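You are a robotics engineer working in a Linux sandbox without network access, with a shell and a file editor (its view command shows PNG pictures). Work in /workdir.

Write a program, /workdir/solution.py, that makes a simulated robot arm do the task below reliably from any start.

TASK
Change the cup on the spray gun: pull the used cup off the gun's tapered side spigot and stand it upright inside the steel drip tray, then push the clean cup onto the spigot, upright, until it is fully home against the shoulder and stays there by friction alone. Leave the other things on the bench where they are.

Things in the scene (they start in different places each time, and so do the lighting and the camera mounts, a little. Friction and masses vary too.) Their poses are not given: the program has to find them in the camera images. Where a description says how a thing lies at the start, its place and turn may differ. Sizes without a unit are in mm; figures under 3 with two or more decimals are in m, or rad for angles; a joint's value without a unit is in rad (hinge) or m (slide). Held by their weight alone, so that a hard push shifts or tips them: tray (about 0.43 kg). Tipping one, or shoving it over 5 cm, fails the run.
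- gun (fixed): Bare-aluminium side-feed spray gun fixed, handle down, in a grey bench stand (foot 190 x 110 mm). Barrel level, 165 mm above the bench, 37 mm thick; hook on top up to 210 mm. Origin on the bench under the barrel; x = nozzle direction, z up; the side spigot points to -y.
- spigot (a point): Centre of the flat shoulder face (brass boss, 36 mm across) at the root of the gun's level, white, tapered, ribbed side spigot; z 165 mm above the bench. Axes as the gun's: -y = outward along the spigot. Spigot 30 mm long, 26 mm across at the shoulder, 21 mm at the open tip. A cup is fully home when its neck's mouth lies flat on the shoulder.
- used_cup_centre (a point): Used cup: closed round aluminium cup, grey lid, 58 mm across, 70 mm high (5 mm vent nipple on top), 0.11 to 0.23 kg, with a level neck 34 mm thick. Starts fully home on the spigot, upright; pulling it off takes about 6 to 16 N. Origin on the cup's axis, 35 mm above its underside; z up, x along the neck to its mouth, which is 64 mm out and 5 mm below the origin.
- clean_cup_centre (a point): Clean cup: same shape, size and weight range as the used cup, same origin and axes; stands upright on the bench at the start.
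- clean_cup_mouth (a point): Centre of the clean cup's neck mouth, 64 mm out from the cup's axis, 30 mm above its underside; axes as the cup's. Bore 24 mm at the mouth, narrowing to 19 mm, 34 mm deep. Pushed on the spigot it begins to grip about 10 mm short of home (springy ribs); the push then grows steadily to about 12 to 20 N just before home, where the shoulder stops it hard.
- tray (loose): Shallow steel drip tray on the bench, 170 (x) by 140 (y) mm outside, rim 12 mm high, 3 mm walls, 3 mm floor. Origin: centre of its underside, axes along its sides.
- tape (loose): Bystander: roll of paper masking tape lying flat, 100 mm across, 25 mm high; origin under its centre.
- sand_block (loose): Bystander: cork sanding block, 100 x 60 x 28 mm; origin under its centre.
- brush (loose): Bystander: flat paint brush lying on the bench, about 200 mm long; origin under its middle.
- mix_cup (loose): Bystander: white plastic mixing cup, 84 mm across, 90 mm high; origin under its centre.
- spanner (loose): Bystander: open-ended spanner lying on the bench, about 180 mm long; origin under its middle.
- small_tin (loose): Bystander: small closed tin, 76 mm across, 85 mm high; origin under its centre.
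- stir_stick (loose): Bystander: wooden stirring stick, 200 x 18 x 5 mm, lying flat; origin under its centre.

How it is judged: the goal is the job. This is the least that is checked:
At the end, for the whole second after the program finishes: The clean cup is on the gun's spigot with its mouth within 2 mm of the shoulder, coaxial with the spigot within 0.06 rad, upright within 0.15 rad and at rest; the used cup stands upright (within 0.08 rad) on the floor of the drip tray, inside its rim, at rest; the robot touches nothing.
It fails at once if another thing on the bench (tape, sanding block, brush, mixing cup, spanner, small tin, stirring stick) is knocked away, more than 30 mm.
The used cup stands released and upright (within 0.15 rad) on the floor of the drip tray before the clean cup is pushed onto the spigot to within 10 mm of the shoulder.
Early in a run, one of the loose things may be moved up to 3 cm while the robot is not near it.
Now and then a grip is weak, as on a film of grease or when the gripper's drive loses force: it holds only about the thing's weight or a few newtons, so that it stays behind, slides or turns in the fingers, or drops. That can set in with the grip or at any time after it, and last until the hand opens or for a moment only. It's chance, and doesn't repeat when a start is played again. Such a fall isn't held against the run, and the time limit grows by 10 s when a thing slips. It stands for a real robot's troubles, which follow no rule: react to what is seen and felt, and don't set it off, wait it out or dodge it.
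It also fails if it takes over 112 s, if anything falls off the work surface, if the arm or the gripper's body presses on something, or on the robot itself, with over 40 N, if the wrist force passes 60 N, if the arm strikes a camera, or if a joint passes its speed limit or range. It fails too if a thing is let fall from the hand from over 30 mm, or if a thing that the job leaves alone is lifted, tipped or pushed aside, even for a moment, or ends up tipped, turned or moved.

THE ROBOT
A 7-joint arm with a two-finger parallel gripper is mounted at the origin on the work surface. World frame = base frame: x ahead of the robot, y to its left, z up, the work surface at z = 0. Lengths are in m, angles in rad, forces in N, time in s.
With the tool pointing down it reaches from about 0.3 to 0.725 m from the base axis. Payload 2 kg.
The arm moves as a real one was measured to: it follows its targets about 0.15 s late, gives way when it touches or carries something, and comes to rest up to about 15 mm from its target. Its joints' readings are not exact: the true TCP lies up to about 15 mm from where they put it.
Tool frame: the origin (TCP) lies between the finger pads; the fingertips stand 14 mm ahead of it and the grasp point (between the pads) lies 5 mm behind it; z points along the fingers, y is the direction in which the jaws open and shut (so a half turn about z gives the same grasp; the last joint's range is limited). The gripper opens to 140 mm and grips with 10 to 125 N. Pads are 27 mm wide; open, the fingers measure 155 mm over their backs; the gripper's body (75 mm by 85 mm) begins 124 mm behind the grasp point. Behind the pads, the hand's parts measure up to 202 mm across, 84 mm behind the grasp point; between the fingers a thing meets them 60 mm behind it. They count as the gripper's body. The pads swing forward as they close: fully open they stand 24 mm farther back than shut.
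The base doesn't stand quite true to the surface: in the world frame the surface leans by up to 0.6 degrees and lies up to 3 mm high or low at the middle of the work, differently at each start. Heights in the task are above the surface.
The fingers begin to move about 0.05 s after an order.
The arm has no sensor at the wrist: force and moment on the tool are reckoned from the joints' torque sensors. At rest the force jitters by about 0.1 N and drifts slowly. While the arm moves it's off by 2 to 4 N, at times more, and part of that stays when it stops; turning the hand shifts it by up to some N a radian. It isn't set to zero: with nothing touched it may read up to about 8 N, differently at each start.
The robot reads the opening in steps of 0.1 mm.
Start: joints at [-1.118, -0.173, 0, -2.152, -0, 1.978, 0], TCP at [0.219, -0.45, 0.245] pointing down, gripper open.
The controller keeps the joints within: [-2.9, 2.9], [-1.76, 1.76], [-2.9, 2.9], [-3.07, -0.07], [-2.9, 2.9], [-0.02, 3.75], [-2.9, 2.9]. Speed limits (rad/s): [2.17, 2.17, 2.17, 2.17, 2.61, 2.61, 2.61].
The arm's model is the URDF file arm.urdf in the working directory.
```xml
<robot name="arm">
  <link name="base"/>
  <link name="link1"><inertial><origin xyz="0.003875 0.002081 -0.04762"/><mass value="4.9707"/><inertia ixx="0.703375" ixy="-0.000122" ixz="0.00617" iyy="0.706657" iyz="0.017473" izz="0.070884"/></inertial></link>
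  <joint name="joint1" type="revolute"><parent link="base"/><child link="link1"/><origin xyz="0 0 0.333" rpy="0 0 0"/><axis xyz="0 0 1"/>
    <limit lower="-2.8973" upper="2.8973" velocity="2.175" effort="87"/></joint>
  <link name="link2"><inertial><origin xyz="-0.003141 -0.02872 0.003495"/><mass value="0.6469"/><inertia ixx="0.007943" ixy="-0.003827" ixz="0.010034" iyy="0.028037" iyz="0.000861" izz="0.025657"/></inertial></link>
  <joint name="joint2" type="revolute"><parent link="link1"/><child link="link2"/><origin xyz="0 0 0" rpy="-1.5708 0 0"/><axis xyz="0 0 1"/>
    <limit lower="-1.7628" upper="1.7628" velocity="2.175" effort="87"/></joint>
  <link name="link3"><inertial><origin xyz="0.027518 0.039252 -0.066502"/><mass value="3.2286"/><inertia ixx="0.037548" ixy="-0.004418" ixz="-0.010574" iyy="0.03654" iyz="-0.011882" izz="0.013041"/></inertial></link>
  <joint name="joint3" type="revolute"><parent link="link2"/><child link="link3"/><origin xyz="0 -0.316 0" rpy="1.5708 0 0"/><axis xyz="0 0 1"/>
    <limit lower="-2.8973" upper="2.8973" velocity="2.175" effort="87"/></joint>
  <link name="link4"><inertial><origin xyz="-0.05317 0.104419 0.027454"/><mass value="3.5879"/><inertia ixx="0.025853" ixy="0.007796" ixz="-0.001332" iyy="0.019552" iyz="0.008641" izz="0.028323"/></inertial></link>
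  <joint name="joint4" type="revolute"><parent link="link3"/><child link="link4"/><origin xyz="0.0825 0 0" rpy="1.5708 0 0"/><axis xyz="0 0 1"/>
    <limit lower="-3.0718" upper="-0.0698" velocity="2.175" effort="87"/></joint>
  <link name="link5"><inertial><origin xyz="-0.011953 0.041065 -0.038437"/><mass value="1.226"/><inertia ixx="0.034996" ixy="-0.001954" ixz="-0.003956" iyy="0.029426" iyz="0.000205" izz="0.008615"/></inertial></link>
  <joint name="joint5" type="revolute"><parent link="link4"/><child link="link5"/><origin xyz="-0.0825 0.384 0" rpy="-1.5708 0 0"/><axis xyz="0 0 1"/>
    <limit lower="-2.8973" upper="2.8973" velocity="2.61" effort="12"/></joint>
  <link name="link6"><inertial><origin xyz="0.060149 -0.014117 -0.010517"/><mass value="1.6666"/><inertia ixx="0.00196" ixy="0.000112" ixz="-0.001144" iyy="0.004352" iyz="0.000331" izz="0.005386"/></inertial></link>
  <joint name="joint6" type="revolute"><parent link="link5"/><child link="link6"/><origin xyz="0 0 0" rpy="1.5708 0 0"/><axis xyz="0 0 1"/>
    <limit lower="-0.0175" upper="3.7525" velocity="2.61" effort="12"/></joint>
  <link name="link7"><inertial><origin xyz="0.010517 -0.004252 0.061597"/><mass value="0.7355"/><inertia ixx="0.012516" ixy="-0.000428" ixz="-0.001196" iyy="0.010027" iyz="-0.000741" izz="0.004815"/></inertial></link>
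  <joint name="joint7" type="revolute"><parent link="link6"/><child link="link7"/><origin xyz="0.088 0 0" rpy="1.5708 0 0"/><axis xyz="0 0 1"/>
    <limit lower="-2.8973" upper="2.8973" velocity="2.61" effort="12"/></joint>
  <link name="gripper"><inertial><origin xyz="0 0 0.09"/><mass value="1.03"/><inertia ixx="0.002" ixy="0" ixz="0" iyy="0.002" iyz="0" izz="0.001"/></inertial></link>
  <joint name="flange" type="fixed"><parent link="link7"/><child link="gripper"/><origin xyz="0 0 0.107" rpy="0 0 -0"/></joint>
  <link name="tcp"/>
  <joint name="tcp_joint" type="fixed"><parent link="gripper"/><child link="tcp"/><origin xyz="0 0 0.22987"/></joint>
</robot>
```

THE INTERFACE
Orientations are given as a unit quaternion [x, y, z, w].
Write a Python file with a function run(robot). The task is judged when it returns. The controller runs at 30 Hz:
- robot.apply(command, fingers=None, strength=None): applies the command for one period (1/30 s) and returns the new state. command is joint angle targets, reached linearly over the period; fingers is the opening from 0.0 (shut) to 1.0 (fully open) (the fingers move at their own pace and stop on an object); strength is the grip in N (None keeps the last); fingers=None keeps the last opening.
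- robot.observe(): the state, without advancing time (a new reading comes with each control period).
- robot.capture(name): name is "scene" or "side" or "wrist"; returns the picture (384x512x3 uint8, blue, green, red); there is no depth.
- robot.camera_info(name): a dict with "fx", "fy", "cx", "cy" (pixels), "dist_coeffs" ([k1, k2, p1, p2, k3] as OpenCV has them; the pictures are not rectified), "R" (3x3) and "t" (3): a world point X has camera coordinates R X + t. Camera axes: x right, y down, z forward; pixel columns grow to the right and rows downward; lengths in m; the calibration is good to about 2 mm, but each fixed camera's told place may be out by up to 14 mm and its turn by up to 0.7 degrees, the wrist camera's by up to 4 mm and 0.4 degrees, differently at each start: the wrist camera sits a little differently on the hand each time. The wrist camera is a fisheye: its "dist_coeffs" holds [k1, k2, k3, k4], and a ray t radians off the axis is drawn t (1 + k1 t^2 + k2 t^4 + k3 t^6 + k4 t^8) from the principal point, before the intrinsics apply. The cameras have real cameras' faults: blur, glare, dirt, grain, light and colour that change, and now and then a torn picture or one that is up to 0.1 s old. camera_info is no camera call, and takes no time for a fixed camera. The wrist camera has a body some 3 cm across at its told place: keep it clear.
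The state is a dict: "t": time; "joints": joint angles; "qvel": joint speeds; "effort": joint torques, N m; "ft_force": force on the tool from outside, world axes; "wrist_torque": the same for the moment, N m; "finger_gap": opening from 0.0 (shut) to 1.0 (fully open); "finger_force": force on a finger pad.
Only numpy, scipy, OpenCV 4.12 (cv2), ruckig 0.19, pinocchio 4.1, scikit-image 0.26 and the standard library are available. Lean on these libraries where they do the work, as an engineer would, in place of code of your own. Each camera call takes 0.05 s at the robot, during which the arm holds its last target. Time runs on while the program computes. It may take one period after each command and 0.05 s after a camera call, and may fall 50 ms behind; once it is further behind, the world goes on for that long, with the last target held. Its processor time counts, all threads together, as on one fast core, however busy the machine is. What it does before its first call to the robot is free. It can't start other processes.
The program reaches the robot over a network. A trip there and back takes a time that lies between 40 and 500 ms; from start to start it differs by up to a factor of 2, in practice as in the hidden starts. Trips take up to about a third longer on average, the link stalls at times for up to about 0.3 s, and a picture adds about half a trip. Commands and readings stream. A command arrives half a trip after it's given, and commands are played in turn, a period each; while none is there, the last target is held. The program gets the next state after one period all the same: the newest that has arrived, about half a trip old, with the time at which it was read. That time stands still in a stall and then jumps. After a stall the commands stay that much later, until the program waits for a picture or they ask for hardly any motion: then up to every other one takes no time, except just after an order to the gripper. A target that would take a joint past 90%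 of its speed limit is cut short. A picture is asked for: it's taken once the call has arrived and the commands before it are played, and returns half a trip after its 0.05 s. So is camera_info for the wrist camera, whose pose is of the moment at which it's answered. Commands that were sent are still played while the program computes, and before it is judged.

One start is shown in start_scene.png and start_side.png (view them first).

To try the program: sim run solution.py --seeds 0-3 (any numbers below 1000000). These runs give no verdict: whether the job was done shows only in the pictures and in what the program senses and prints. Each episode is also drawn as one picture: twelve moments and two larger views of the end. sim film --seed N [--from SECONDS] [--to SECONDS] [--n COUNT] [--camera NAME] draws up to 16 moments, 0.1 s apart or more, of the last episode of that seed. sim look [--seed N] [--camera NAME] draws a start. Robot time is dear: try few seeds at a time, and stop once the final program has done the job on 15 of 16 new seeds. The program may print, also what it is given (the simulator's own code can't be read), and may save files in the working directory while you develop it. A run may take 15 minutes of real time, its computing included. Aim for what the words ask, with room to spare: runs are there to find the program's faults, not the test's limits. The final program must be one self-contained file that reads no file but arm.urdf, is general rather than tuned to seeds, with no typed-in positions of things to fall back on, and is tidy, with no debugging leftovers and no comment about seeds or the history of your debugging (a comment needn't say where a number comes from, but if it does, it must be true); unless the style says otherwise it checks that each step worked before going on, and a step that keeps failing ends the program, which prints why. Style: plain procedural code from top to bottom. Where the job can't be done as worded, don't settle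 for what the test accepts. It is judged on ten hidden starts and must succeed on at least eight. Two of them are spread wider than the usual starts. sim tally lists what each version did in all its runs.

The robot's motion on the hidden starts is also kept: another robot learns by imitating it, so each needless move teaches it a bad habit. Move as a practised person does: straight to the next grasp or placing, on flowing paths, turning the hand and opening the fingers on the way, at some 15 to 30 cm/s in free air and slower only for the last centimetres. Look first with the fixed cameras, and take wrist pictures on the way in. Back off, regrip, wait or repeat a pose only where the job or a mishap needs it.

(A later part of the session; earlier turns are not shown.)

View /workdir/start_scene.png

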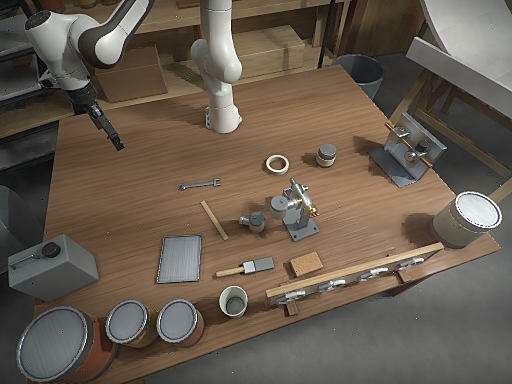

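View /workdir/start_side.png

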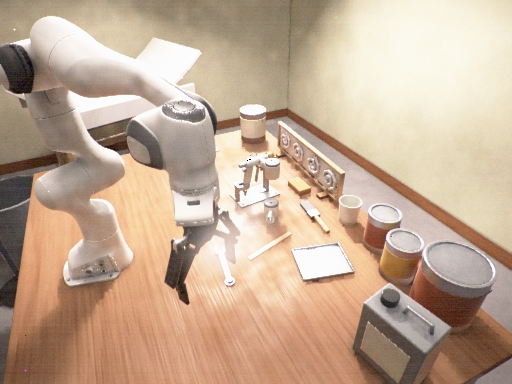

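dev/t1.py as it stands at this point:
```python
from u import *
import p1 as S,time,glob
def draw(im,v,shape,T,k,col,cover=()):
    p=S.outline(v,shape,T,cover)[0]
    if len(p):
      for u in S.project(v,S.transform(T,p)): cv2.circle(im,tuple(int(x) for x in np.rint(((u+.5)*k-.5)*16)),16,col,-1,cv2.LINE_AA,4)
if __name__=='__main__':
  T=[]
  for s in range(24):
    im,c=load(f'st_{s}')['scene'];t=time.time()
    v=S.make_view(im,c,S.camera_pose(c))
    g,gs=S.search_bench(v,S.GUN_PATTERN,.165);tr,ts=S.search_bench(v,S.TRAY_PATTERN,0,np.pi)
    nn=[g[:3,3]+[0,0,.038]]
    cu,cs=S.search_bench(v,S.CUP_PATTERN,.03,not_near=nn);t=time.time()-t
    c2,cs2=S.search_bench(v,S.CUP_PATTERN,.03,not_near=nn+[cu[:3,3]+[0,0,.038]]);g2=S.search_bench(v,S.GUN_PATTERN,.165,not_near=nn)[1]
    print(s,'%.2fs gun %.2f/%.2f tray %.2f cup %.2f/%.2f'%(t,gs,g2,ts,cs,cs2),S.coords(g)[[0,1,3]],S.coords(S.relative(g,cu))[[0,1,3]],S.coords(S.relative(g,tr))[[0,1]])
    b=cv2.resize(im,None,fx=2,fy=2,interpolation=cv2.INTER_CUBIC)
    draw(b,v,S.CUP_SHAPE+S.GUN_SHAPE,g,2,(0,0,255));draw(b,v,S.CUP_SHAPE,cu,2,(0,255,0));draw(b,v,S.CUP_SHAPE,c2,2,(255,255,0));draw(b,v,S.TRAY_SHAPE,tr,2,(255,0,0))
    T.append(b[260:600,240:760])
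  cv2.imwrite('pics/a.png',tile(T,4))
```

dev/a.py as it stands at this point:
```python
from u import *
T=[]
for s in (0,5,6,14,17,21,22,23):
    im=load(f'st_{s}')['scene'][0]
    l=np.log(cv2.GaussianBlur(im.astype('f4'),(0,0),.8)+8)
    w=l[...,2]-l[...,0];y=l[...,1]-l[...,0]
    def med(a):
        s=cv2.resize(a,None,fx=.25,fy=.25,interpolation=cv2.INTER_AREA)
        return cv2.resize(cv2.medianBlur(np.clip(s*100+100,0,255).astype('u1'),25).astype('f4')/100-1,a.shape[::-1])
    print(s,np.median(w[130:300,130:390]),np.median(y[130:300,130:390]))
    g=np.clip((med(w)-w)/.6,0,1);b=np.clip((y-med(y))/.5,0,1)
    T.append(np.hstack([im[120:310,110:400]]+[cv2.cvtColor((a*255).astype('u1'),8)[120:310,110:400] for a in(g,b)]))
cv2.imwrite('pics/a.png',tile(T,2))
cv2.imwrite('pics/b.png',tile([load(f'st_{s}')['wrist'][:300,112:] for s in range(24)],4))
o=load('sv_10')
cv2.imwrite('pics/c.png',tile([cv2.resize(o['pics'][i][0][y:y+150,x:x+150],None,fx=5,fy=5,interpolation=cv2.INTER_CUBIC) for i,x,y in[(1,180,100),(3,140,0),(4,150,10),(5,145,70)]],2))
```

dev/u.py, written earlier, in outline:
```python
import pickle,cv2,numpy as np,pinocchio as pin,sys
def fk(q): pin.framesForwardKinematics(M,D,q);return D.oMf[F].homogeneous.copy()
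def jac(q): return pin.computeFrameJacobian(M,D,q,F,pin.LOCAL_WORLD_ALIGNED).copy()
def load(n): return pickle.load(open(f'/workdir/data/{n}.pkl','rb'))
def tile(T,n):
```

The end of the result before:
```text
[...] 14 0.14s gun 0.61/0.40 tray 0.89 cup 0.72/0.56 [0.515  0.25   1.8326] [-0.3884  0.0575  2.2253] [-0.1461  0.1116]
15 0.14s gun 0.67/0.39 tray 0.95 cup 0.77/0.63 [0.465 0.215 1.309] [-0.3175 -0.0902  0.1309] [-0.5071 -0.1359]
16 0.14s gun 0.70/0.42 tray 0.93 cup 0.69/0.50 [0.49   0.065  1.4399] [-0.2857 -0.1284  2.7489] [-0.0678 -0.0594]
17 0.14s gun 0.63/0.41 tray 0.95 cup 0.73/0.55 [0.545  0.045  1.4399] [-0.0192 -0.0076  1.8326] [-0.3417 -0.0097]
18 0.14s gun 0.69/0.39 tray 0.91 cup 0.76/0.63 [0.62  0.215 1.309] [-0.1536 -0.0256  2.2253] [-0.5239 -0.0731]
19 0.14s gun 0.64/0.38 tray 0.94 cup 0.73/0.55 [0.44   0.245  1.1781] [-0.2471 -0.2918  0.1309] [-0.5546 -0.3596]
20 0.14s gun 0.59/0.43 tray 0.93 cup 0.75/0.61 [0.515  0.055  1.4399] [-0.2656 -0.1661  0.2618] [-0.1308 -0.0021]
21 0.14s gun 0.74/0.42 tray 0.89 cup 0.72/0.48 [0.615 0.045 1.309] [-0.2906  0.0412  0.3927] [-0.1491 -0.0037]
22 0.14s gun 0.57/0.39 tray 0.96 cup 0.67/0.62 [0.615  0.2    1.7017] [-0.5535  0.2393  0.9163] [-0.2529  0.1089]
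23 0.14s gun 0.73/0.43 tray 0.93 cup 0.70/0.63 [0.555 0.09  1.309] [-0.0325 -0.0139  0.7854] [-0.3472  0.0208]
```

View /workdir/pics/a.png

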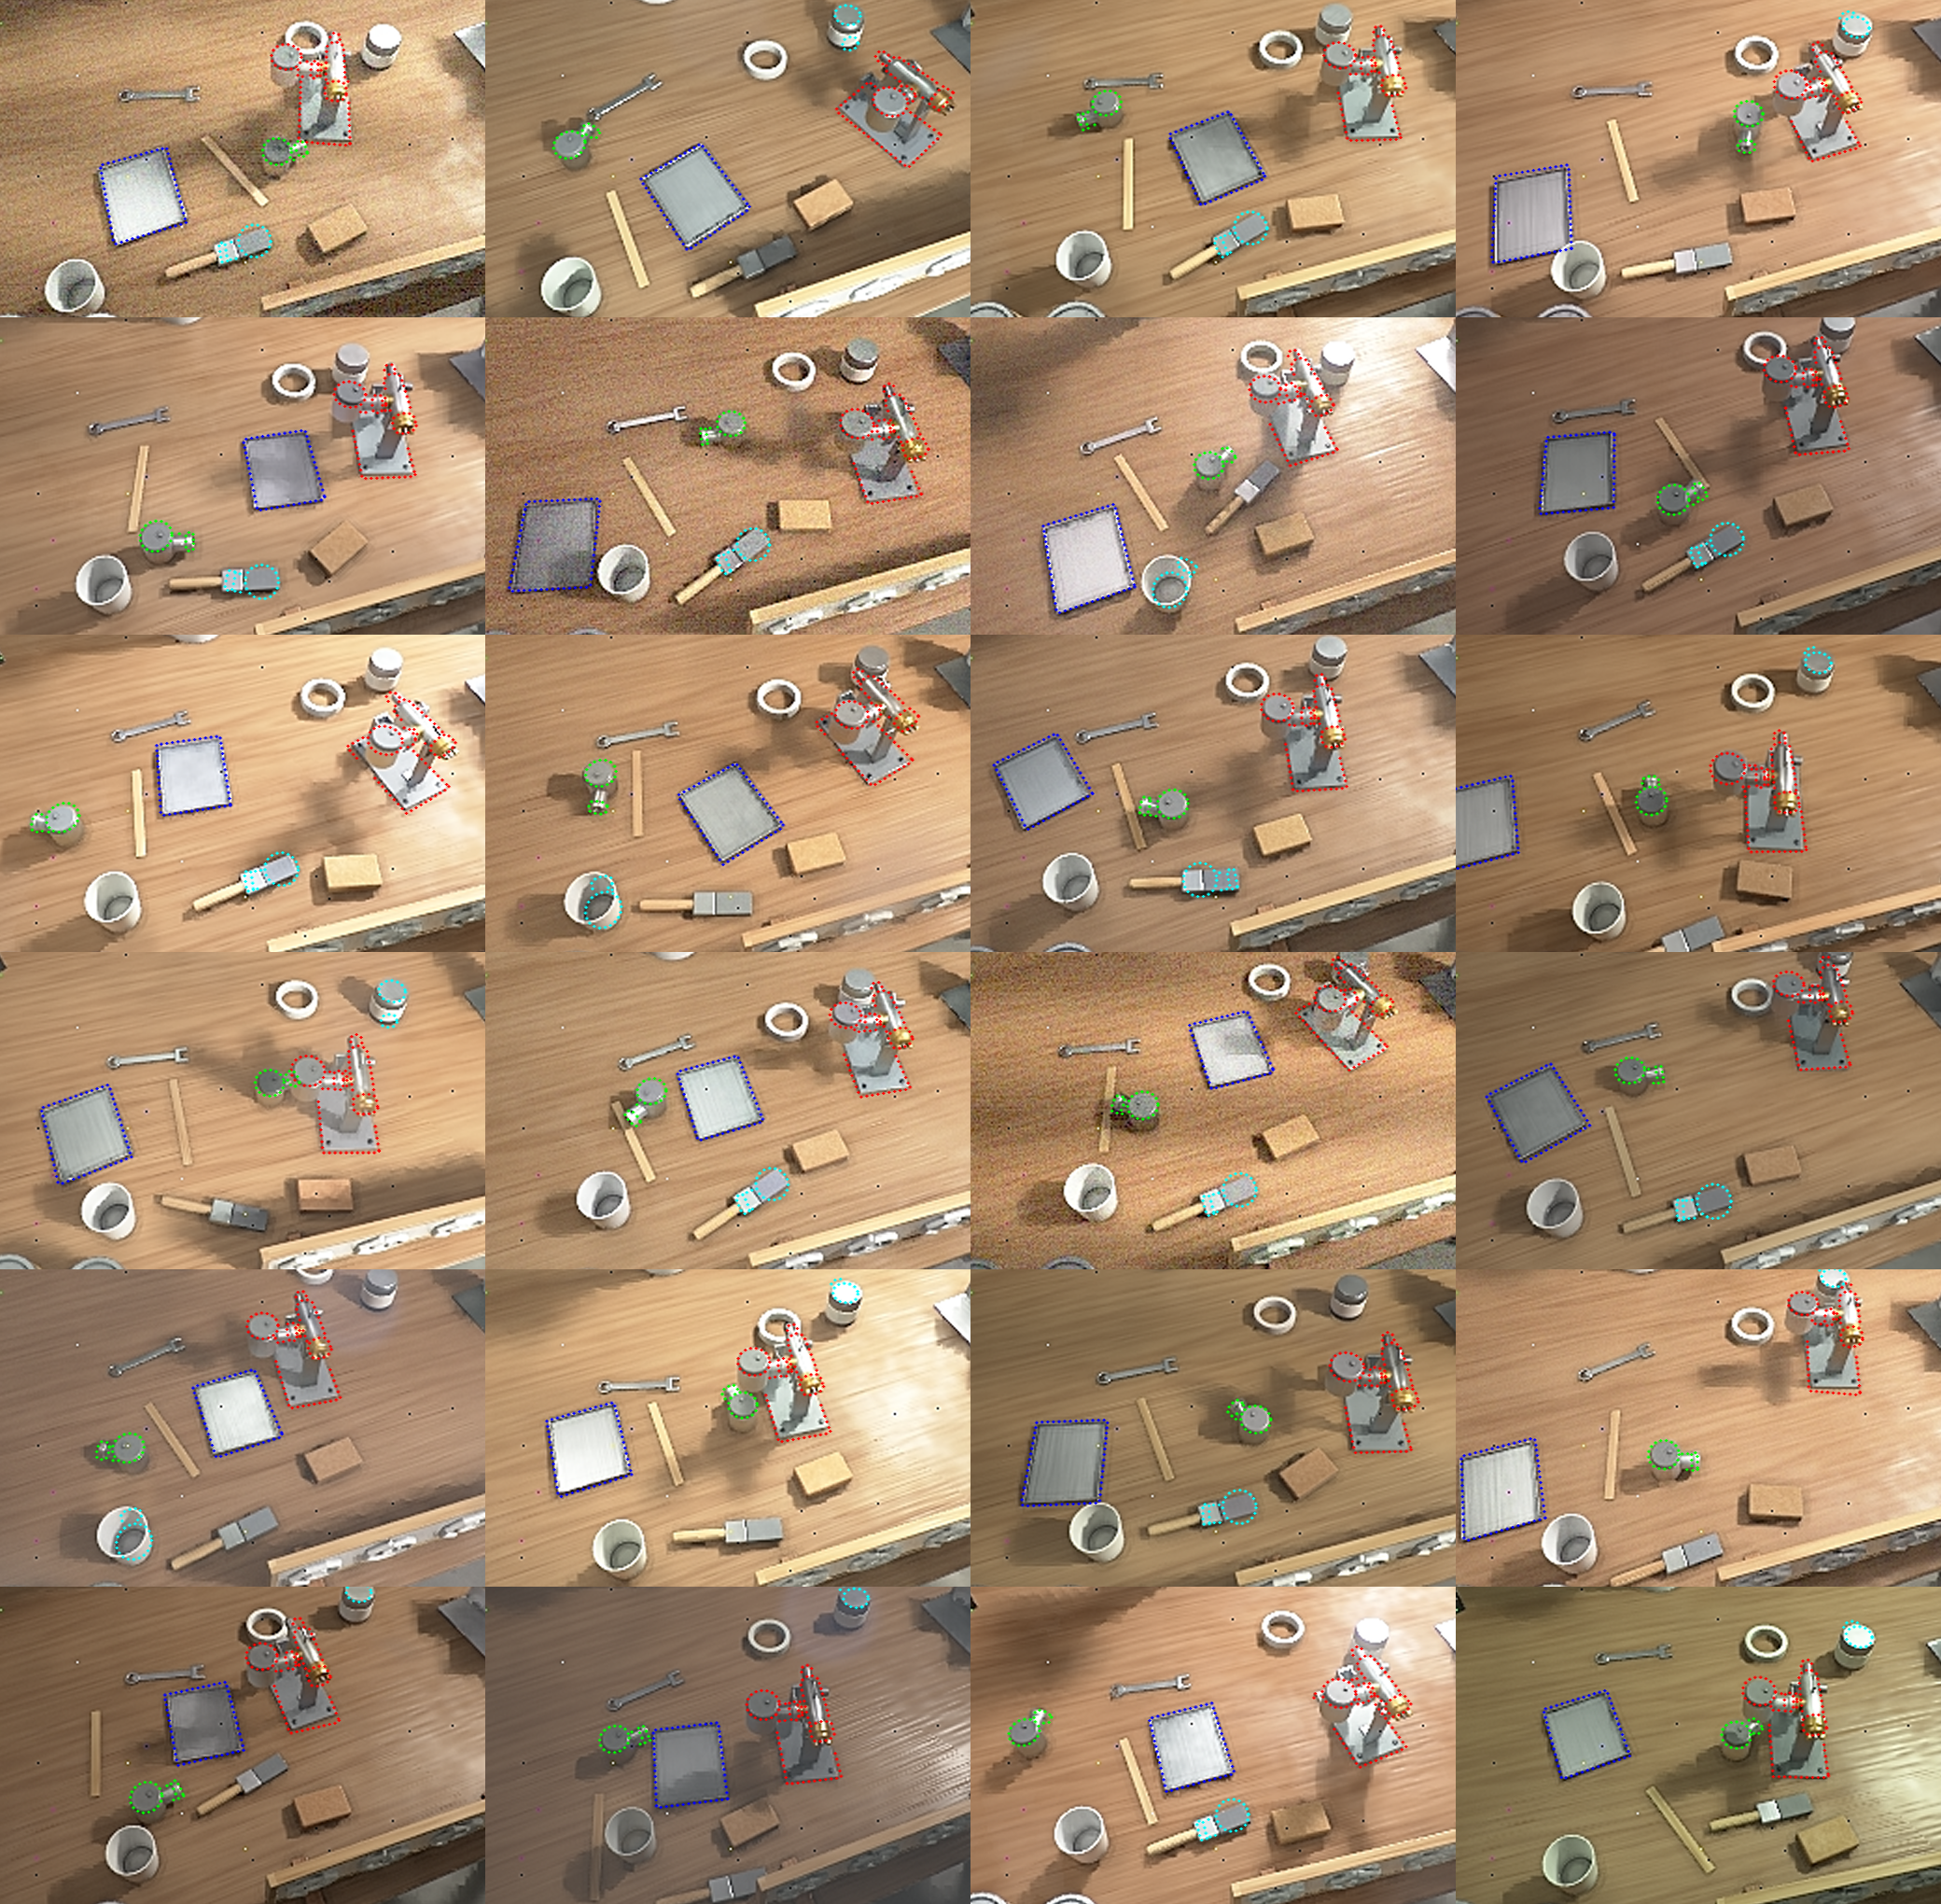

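```bash
cd /workdir; cat > dev/t2.py <<'E'
from t1 import *
o=load('sv_10');c=o['info'];Mt=np.linalg.inv(fk(o['q']))@S.camera_pose(c)
T=[]
for i,(im,q) in enumerate(o['pics']):
    t=time.time();v=S.make_view(im,c,fk(q)@Mt);t0=time.time()-t
    if i<7:
        g,s=S.search_near(v,S.GUN_PATTERN,S.pose(.56,.135,.165,1.309),.04,.3);sh=S.CUP_SHAPE+S.GUN_SHAPE
    else:
        g,s=S.search_near(v,S.CUP_PATTERN,S.pose(.62,-.09,.03,1.309),.05,np.pi);sh=S.CUP_SHAPE
    t1=time.time()-t
    f,m=S.fit(v,sh,g,[.02,.02,.01,.015,.015,.2]);t2=time.time()-t
    print(i,'%.3f %.3f %.3f'%(t0,t1,t2),'%.2f %.2f'%(s,m),S.coords(f),end=' ')
    f2,m=S.fit(v,S.CUP_SHAPE,f,[.02,.02,.01,.005,.005,.2]);print(S.coords(S.relative(f,f2)),'%.2f'%m)
    k=4;b=cv2.resize(im,None,fx=k,fy=k,interpolation=cv2.INTER_CUBIC);draw(b,v,sh,f,k,(0,0,255))
    u=S.project(v,S.transform(f,np.array([[.05,0,0]])))[0]
    T.append(cv2.getRectSubPix(b,(640,640),tuple(u*k)))
cv2.imwrite('pics/a.png',tile(T,3))
E
python3 dev/t2.py
```

View /workdir/pics/a.png

```text
0 0.011 0.021 0.060 0.72 0.76 [0.5567 0.1075 0.1642 1.3227 0.0203 0.0164] [ 0.0014  0.0001  0.0032 -0.0069  0.001  -0.    ] 0.84
1 0.011 0.021 0.066 0.72 0.72 [0.5569 0.1083 0.1644 1.325  0.0188 0.0173] [ 0.0013  0.0002  0.0028 -0.0044  0.0013 -0.0001] 0.82
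2 0.010 0.021 0.064 0.70 0.65 [0.5558 0.1101 0.1652 1.3309 0.0305 0.0147] [ 0.0009 -0.0005  0.0044 -0.0106 -0.0005 -0.0002] 0.95
3 0.009 0.019 0.075 0.59 0.52 [0.5556 0.1128 0.1668 1.3402 0.0313 0.0117] [-0.     -0.0001  0.0006 -0.0176 -0.0023 -0.0004] 0.87
4 0.008 0.018 0.062 0.63 0.63 [0.551  0.1194 0.1628 1.3247 0.0203 0.0089] [ 0.0043  0.0009 -0.0027 -0.0601 -0.0021 -0.0008] 0.64
5 0.008 0.018 0.060 0.78 0.71 [0.5662 0.1063 0.1673 1.3258 0.0269 0.0081] [ 0.0015  0.0007  0.0038 -0.0183  0.0017 -0.    ] 0.86
6 0.007 0.017 0.060 0.73 0.68 [0.5597 0.1077 0.1626 1.3249 0.0097 0.0328] [ 0.0007 -0.0006 -0.0012  0.0016  0.0013 -0.0002] 0.62
7 0.007 0.021 0.034 0.90 0.91 [ 0.6224 -0.1124  0.0332 -2.1505  0.0004  0.0016] [-0.      0.      0.     -0.0007  0.0001  0.0002] 0.91
8 0.007 0.022 0.033 0.82 0.78 [ 0.6207 -0.113   0.0338 -2.1439 -0.0017  0.0029] [ 0.0001 -0.0001  0.0002  0.0019 -0.      0.0002] 0.78
```

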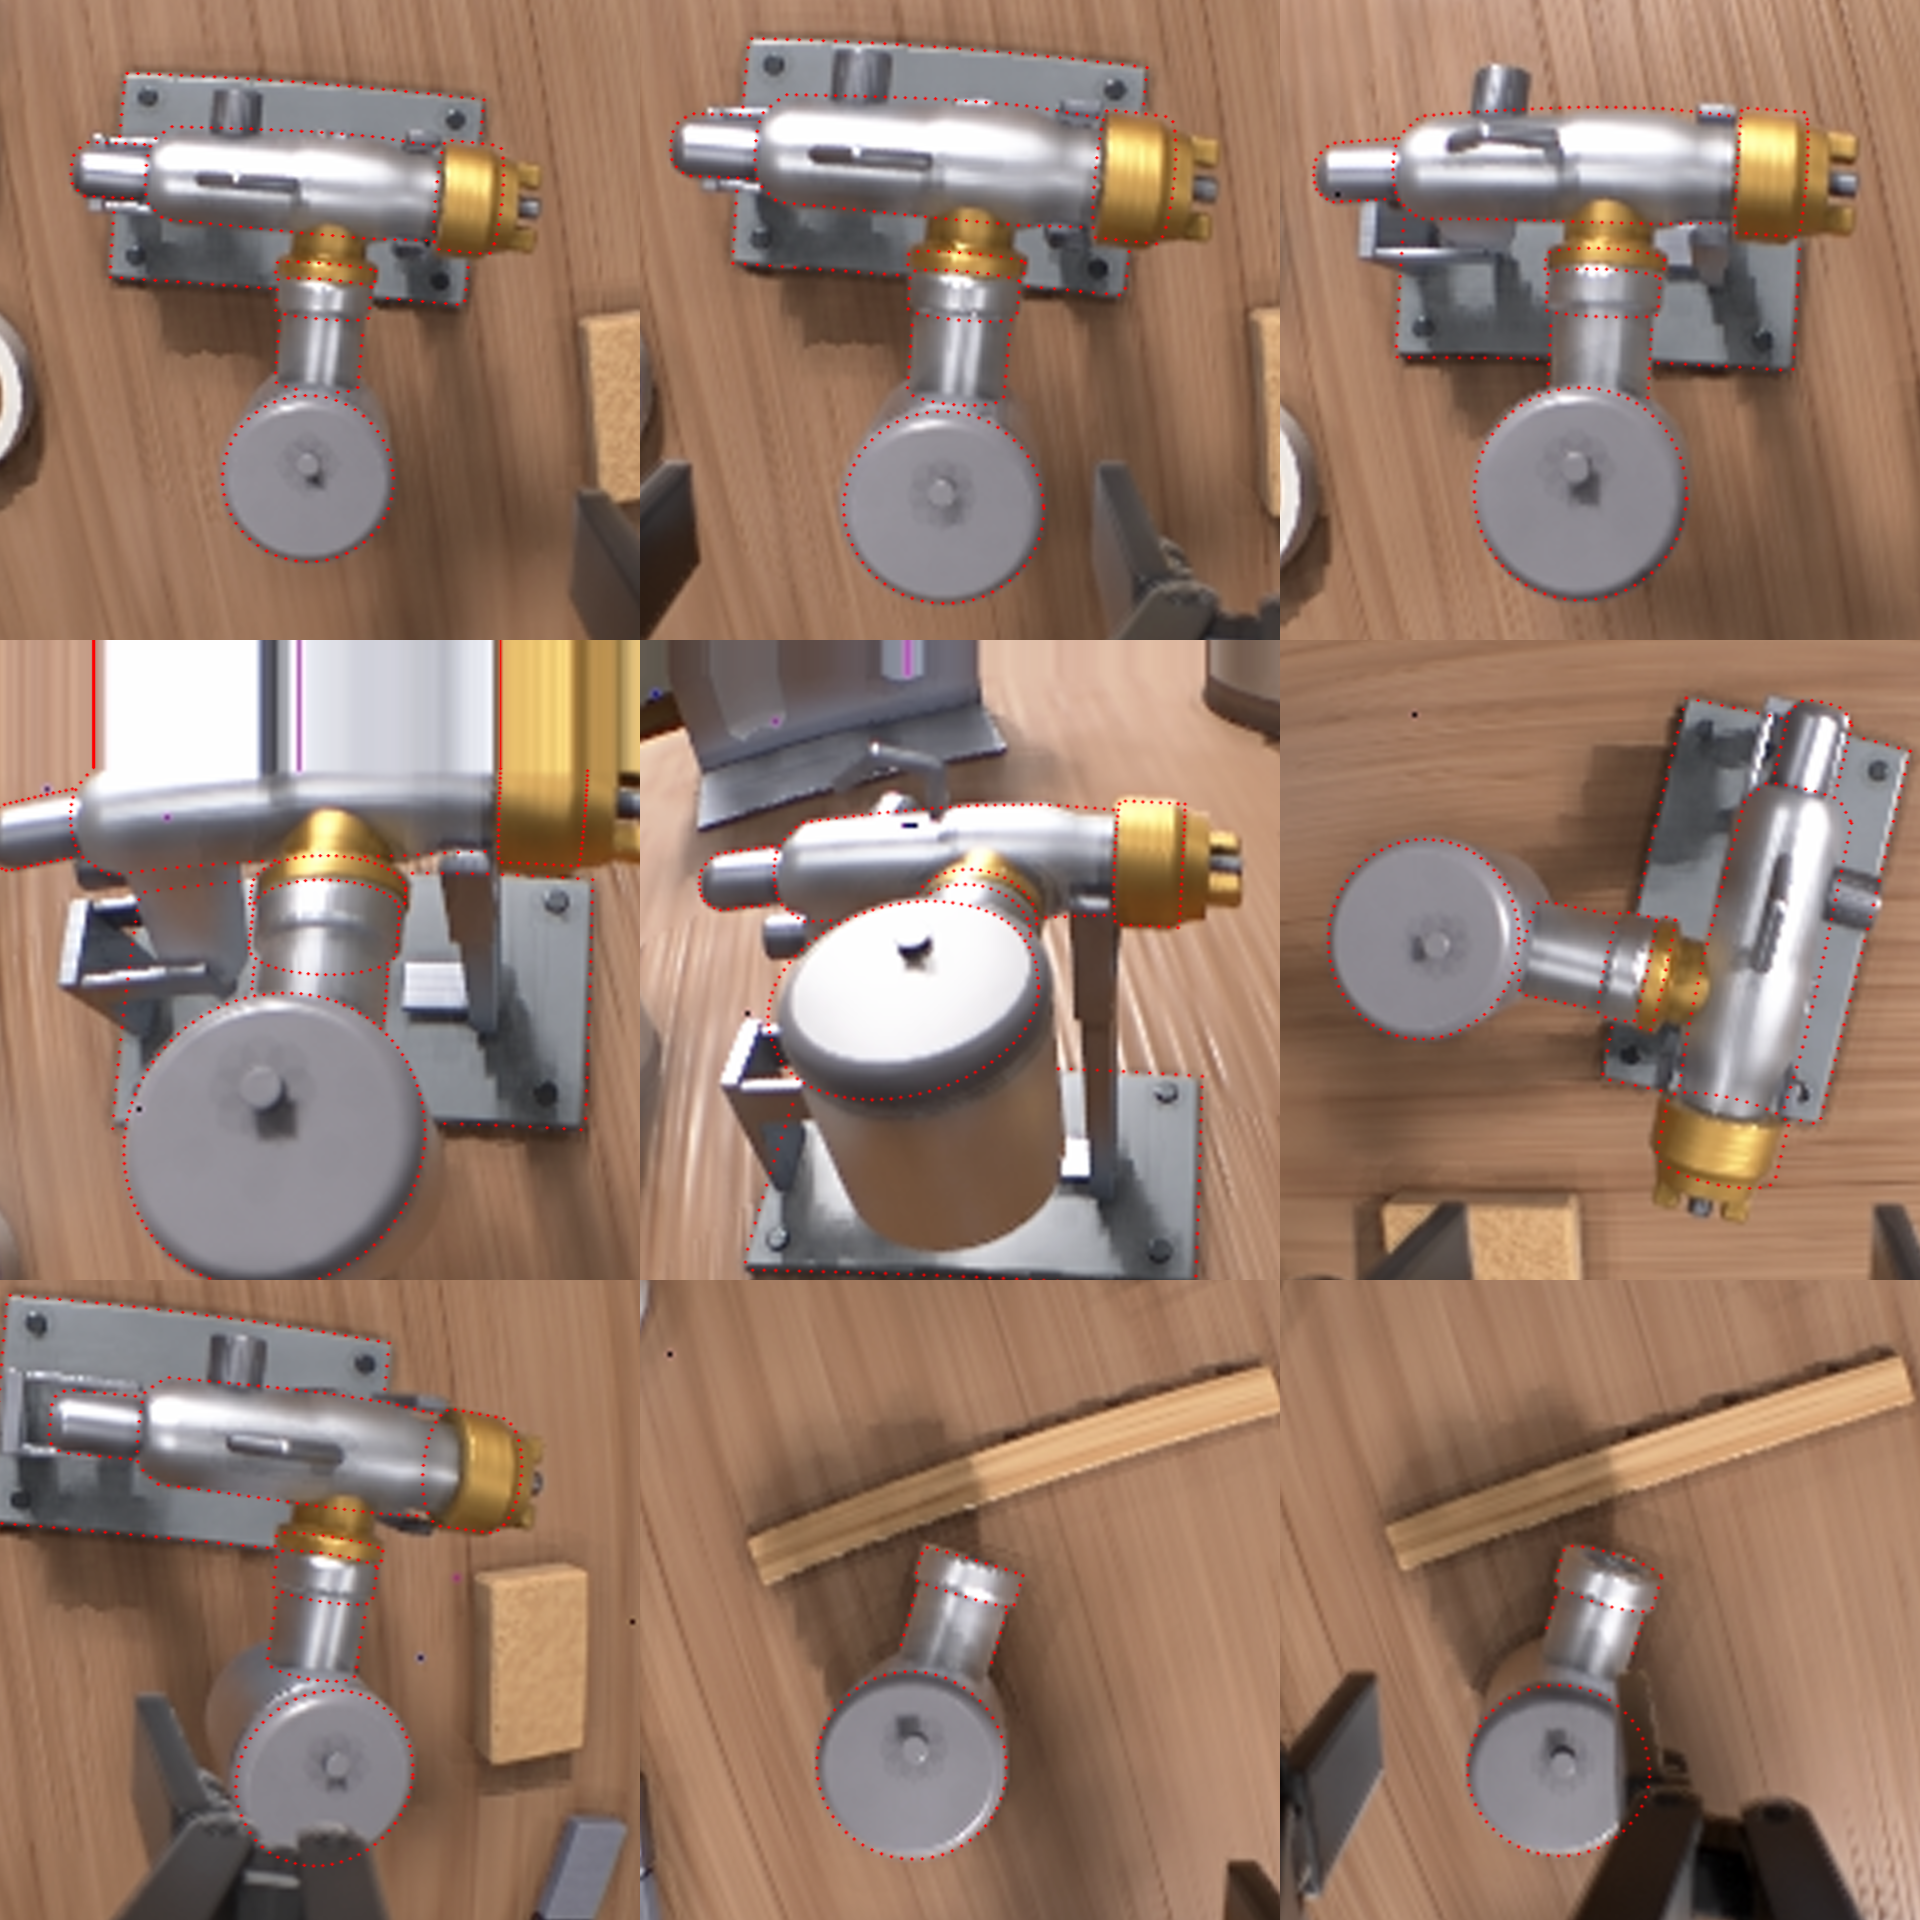

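```bash
cd /workdir; cat > dev/p2.py <<'E'

# ---------------------------------------------------------------- the arm

MODEL = pin.buildModelFromUrdf("arm.urdf")
DATA = MODEL.createData()
TCP, FLANGE = MODEL.getFrameId("tcp"), MODEL.getFrameId("gripper")
TCP_TO_HAND = np.diag([-1.0, 1.0, -1.0, 1.0])
FULL_OPENING = 0.140

# The arm acts as springs and dampers at its joints and its flange, with dry friction in the joints.
# The figures are rounded from fits to its torque readings.
JOINT_SPRING = np.diag([40.0, 30, 50, 25, 35, 25, 10])
JOINT_DAMPER = np.diag([4.0, 6, 5, 5, 3, 2, 1])
FLANGE_SPRING = np.diag([720.0, 720, 720, 15, 15, 15])
FLANGE_DAMPER = np.diag([35.0, 35, 35, 2, 2, 2])
FRICTION_UP = np.array([1.15, 0.2, 0.65, 1.1, 0.7, 0.95, 0.33])
FRICTION_DOWN = np.array([-0.95, -3.2, -0.6, -0.3, -0.7, -0.8, -0.39])


def hand_pose(joints):
    pin.framesForwardKinematics(MODEL, DATA, np.asarray(joints))
    return DATA.oMf[TCP].homogeneous @ TCP_TO_HAND


def jacobian_at(joints, frame):
    return pin.computeFrameJacobian(MODEL, DATA, np.asarray(joints), frame, pin.LOCAL_WORLD_ALIGNED)


def solve_joints(T, joints):
    """Joints near the given ones that put the hand at T, with the elbow upright."""
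    for _ in range(3):
        now = hand_pose(joints)
        miss = np.r_[T[:3, 3] - now[:3, 3], pin.log3(T[:3, :3] @ now[:3, :3].T), -joints[2]]
        J = np.vstack([jacobian_at(joints, TCP), np.eye(7)[2]])
        joints = joints + np.linalg.solve(J.T @ J + 1e-4 * np.eye(7), J.T @ miss)
    return np.clip(joints, MODEL.lowerPositionLimit + 0.04, MODEL.upperPositionLimit - 0.04)


def last_joint(target):
    """About what the last joint reads with the hand at these coordinates."""
    return np.arctan2(target[1], target[0]) + np.pi - target[3]


def hand_coords(T):
    """Coordinates of a hand pose, with the yaw wound the way the last joint can follow."""
    target = coords(T)
    target[3] += last_joint(target) - wrap(last_joint(target))
    return target


def connect(robot):
    """Everything the motion functions keep track of."""
    before = robot.observe()["t"]
    lens = robot.camera_info("wrist")
    state = robot.observe()
    joints = np.array(state["joints"])
    hand = hand_pose(joints)
    return SimpleNamespace(
        robot=robot, state=state, hand=hand, lens=lens, mount=relative(hand, camera_pose(lens)),
        delay=int(np.clip((state["t"] - before) / DT, 2, 20)),  # periods from a command to its reading
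        target=hand_coords(hand), speed=np.zeros(7), sent=deque([joints] * 40, maxlen=40),
        up=FRICTION_UP.copy(), down=FRICTION_DOWN.copy(), heading=np.zeros(7), trim=np.zeros(7),
        extra=np.zeros(7), weight=0.0, opening=FULL_OPENING)


def drive(arm, target, push=(0, 0, 0), touching=False):
    """Command one period towards hand coordinates, pushing with a force at the neck's mouth.

    The joint targets lead by what damping, inertia, friction and load take from the arm's springs.
    While nothing is touched, the remaining error is trimmed away.
    """
    T = pose(*target)
    joints = solve_joints(T, arm.sent[-1])
    speed = (joints - arm.sent[-1]) / DT
    acceleration = np.clip((speed - arm.speed) / DT, -6, 6)
    J = jacobian_at(joints, FLANGE)
    spring = JOINT_SPRING + J.T @ FLANGE_SPRING @ J
    damper = JOINT_DAMPER + J.T @ FLANGE_DAMPER @ J

    error = np.zeros(7) if touching else tracking_error(arm)
    arm.trim += 0.5 / (arm.delay + 6) * np.clip(spring @ error, -1, 1)
    arm.heading += 0.5 * (np.tanh((speed + 3 * error) / 0.002) - arm.heading)
    friction = (arm.up + arm.down) / 2 + 0.95 * arm.heading * (arm.up - arm.down) / 2
    wrench = np.r_[np.add(push, (0, 0, arm.weight)), np.cross(NECK_REACH * T[:3, 0], push)]
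    arm.extra += 0.6 * (friction + arm.trim + jacobian_at(joints, TCP).T @ wrench - arm.extra)
    torque = arm.extra + damper @ speed + inertial_torque(joints, speed, acceleration)
    command = np.clip(joints + np.linalg.solve(spring, torque),
                      MODEL.lowerPositionLimit + 0.01, MODEL.upperPositionLimit - 0.01)

    arm.target, arm.speed = np.array(target), speed
    arm.sent.append(joints)
    previous = arm.state
    arm.state = arm.robot.apply(command, arm.opening / FULL_OPENING, GRIP_FORCE)
    arm.hand = hand_pose(arm.state["joints"])
    if not touching:
        learn_friction(arm, previous)


def inertial_torque(joints, speed, acceleration):
    gravity = pin.computeGeneralizedGravity(MODEL, DATA, joints).copy()
    return pin.rnea(MODEL, DATA, joints, speed, acceleration) - gravity


def tracking_error(arm):
    """Joint error to the nearest point of that stretch of the path which the reading may belong to."""
    ages = np.linspace(max(arm.delay - 4, 0), arm.delay + 7, 100)
    path = np.column_stack([np.interp(ages, np.arange(40), joint[::-1]) for joint in np.transpose(arm.sent)])
    errors = path - arm.state["joints"]
    swept = np.abs(path[0] - path[-1]).max()
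    return errors[np.linalg.norm(errors, axis=1).argmin()] / (1 + (swept / 0.03) ** 2)


def learn_friction(arm, previous):
    """Note what torque each slowly and steadily turning joint takes in its direction."""
    state = arm.state
    elapsed = state["t"] - previous["t"]
    if not 0.01 < elapsed < 0.1:
        return
    joints, speed = np.array(state["joints"]), np.array(state["qvel"])
    acceleration = (speed - previous["qvel"]) / elapsed
    drive_torque = state["effort"] + jacobian_at(joints, FLANGE).T @ np.r_[state["ft_force"], state["wrist_torque"]]
    lost = (drive_torque - pin.rnea(MODEL, DATA, joints, speed, acceleration)
            - jacobian_at(joints, TCP)[2] * arm.weight)
    rate = 0.05 * ((abs(speed) > 0.012) & (abs(speed) < 0.3) & (abs(acceleration) < 0.6))
    arm.up += rate * (speed > 0) * np.clip(lost - arm.up, -0.7, 0.7)
    arm.down += rate * (speed < 0) * np.clip(lost - arm.down, -0.7, 0.7)


def plan(start, legs, blend=0.5):
    """Hand coordinates per period along legs of (goal, speed), with ends and corners smoothed."""
    points, times = [start], [0.0]
    for goal, speed in legs:
        change = goal - points[-1]
        turn = abs(last_joint(goal) - last_joint(points[-1]))
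        times.append(times[-1] + max(np.linalg.norm(change[:3]) / speed, turn / 1.5,
                                     np.linalg.norm(change[4:]) / 0.5, DT))
        points.append(goal)
    window = np.hanning(int(blend / DT) + 2)[1:-1]
    clock = np.arange(-blend / 2 + DT, times[-1] + blend / 2 + DT, DT)
    path = np.column_stack([np.interp(clock, times, axis) for axis in np.transpose(points)])
    return ndimage.convolve1d(path, window / window.sum(), axis=0, mode="nearest")


def move(arm, *legs, blend=0.5, touching=False):
    for target in plan(arm.target, legs, blend):
        drive(arm, target, touching=touching)


def hold_until(arm, done, seconds, touching=False):
    for _ in range(int(seconds / DT) + arm.delay):
        if done():
            return True
        drive(arm, arm.target, touching=touching)
    return done()

E
cat > dev/local.py <<'E'
from u import *
import types
S=types.ModuleType('S');exec(open('dev/p1.py').read()+open('dev/p2.py').read()+'\nGRIP_FORCE=80',S.__dict__)
class R:
    def __init__(s,seed,trip):
        r=s.r=np.random.default_rng(seed);s.q=np.array([-1.118,-.173,0,-2.152,0,1.978,0]);s.v=np.zeros(7);s.c=s.q.copy();s.t=0;s.n=int(trip*30)
        s.up=S.FRICTION_UP+r.normal(0,.2,7)*(S.FRICTION_UP-S.FRICTION_DOWN)/2;s.dn=S.FRICTION_DOWN+r.normal(0,.2,7)*(S.FRICTION_UP-S.FRICTION_DOWN)/2;s.tau=np.zeros(7);s.H=[s.st()]*30
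    def st(s): return dict(t=s.t,joints=s.q.copy(),qvel=s.v+s.r.normal(0,.002,7),effort=s.tau+pin.computeGeneralizedGravity(M,D,s.q)+s.r.normal(0,.06,7)+.08,ft_force=np.zeros(3),wrist_torque=np.zeros(3))
    def observe(s): return s.H[-1-s.n]
    def camera_info(s,n): return dict(R=np.eye(3),t=np.zeros(3))
    def apply(s,c,*a):
        h=1/300
        for k in range(10):
            cc=s.c+(c-s.c)*(k+1)/10;J=S.jacobian_at(s.q,S.FLANGE)
            K=S.JOINT_SPRING+J.T@np.diag([750]*3+[15]*3)@J;B=S.JOINT_DAMPER+J.T@np.diag([37]*3+[2]*3)@J
            A=pin.crba(M,D,s.q)+.15*np.eye(7);b=A@s.v+h*(K@(cc-s.q)-S.inertial_torque(s.q,s.v,0*s.v));A=A+h*B;v=s.v.copy()
            for it in range(25):
                o=v.copy()
                for j in range(7):
                    r=b[j]-A[j]@v+A[j,j]*v[j];v[j]=(r-min(max(r,h*s.dn[j]),h*s.up[j]))/A[j,j]
                if abs(o-v).max()<1e-6:break
            s.v=v;s.q=s.q+h*v;s.tau=K@(cc-s.q)-B@v
        s.c=c;s.t+=1/30;s.H.append(s.st());s.log.append((S.coords(S.hand_pose(s.q)),s.arm.target,c));return s.observe()
rows=[]
for seed,trip in[(0,.2),(1,.35),(2,.35),(3,.55)]:
    r=R(seed,trip);r.log=[];a=r.arm=S.connect(r);a.delay=r.n
    g=np.array([.55,.1,.25,1.4,0,0]);P=lambda *d:g+np.r_[d,0,0,0]
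    S.move(a,(g,.3));S.move(a,(P(0,.02,-.085),.12));S.hold_until(a,lambda:0,1.2-r.n/30+1e-6)
    S.move(a,(P(0,-.3,-.2),.3));S.move(a,(P(0,-.06,-.085),.3),(P(0,-.025,-.085),.08));S.hold_until(a,lambda:0,.6-r.n/30+1e-6)
    S.move(a,(P(.001,-.015,-.087),.03));S.hold_until(a,lambda:0,2-r.n/30+1e-6);S.move(a,(P(.005,.015,-.087),.025));S.hold_until(a,lambda:0,1-r.n/30+1e-6)
    e=np.array([(x-y)[:3] for x,y,c in r.log])*1e3;rows.append((str(trip),np.clip(e,-4,4)))
n=min(len(e) for _,e in rows);rows.append(('dcmd',np.diff([c for x,y,c in r.log],axis=0,prepend=[r.log[0][2]])*30))
plot(np.arange(n)/30,[(a,e[:n]) for a,e in rows],'pics/a.png')
E
python3 dev/local.py
```

View /workdir/pics/a.png

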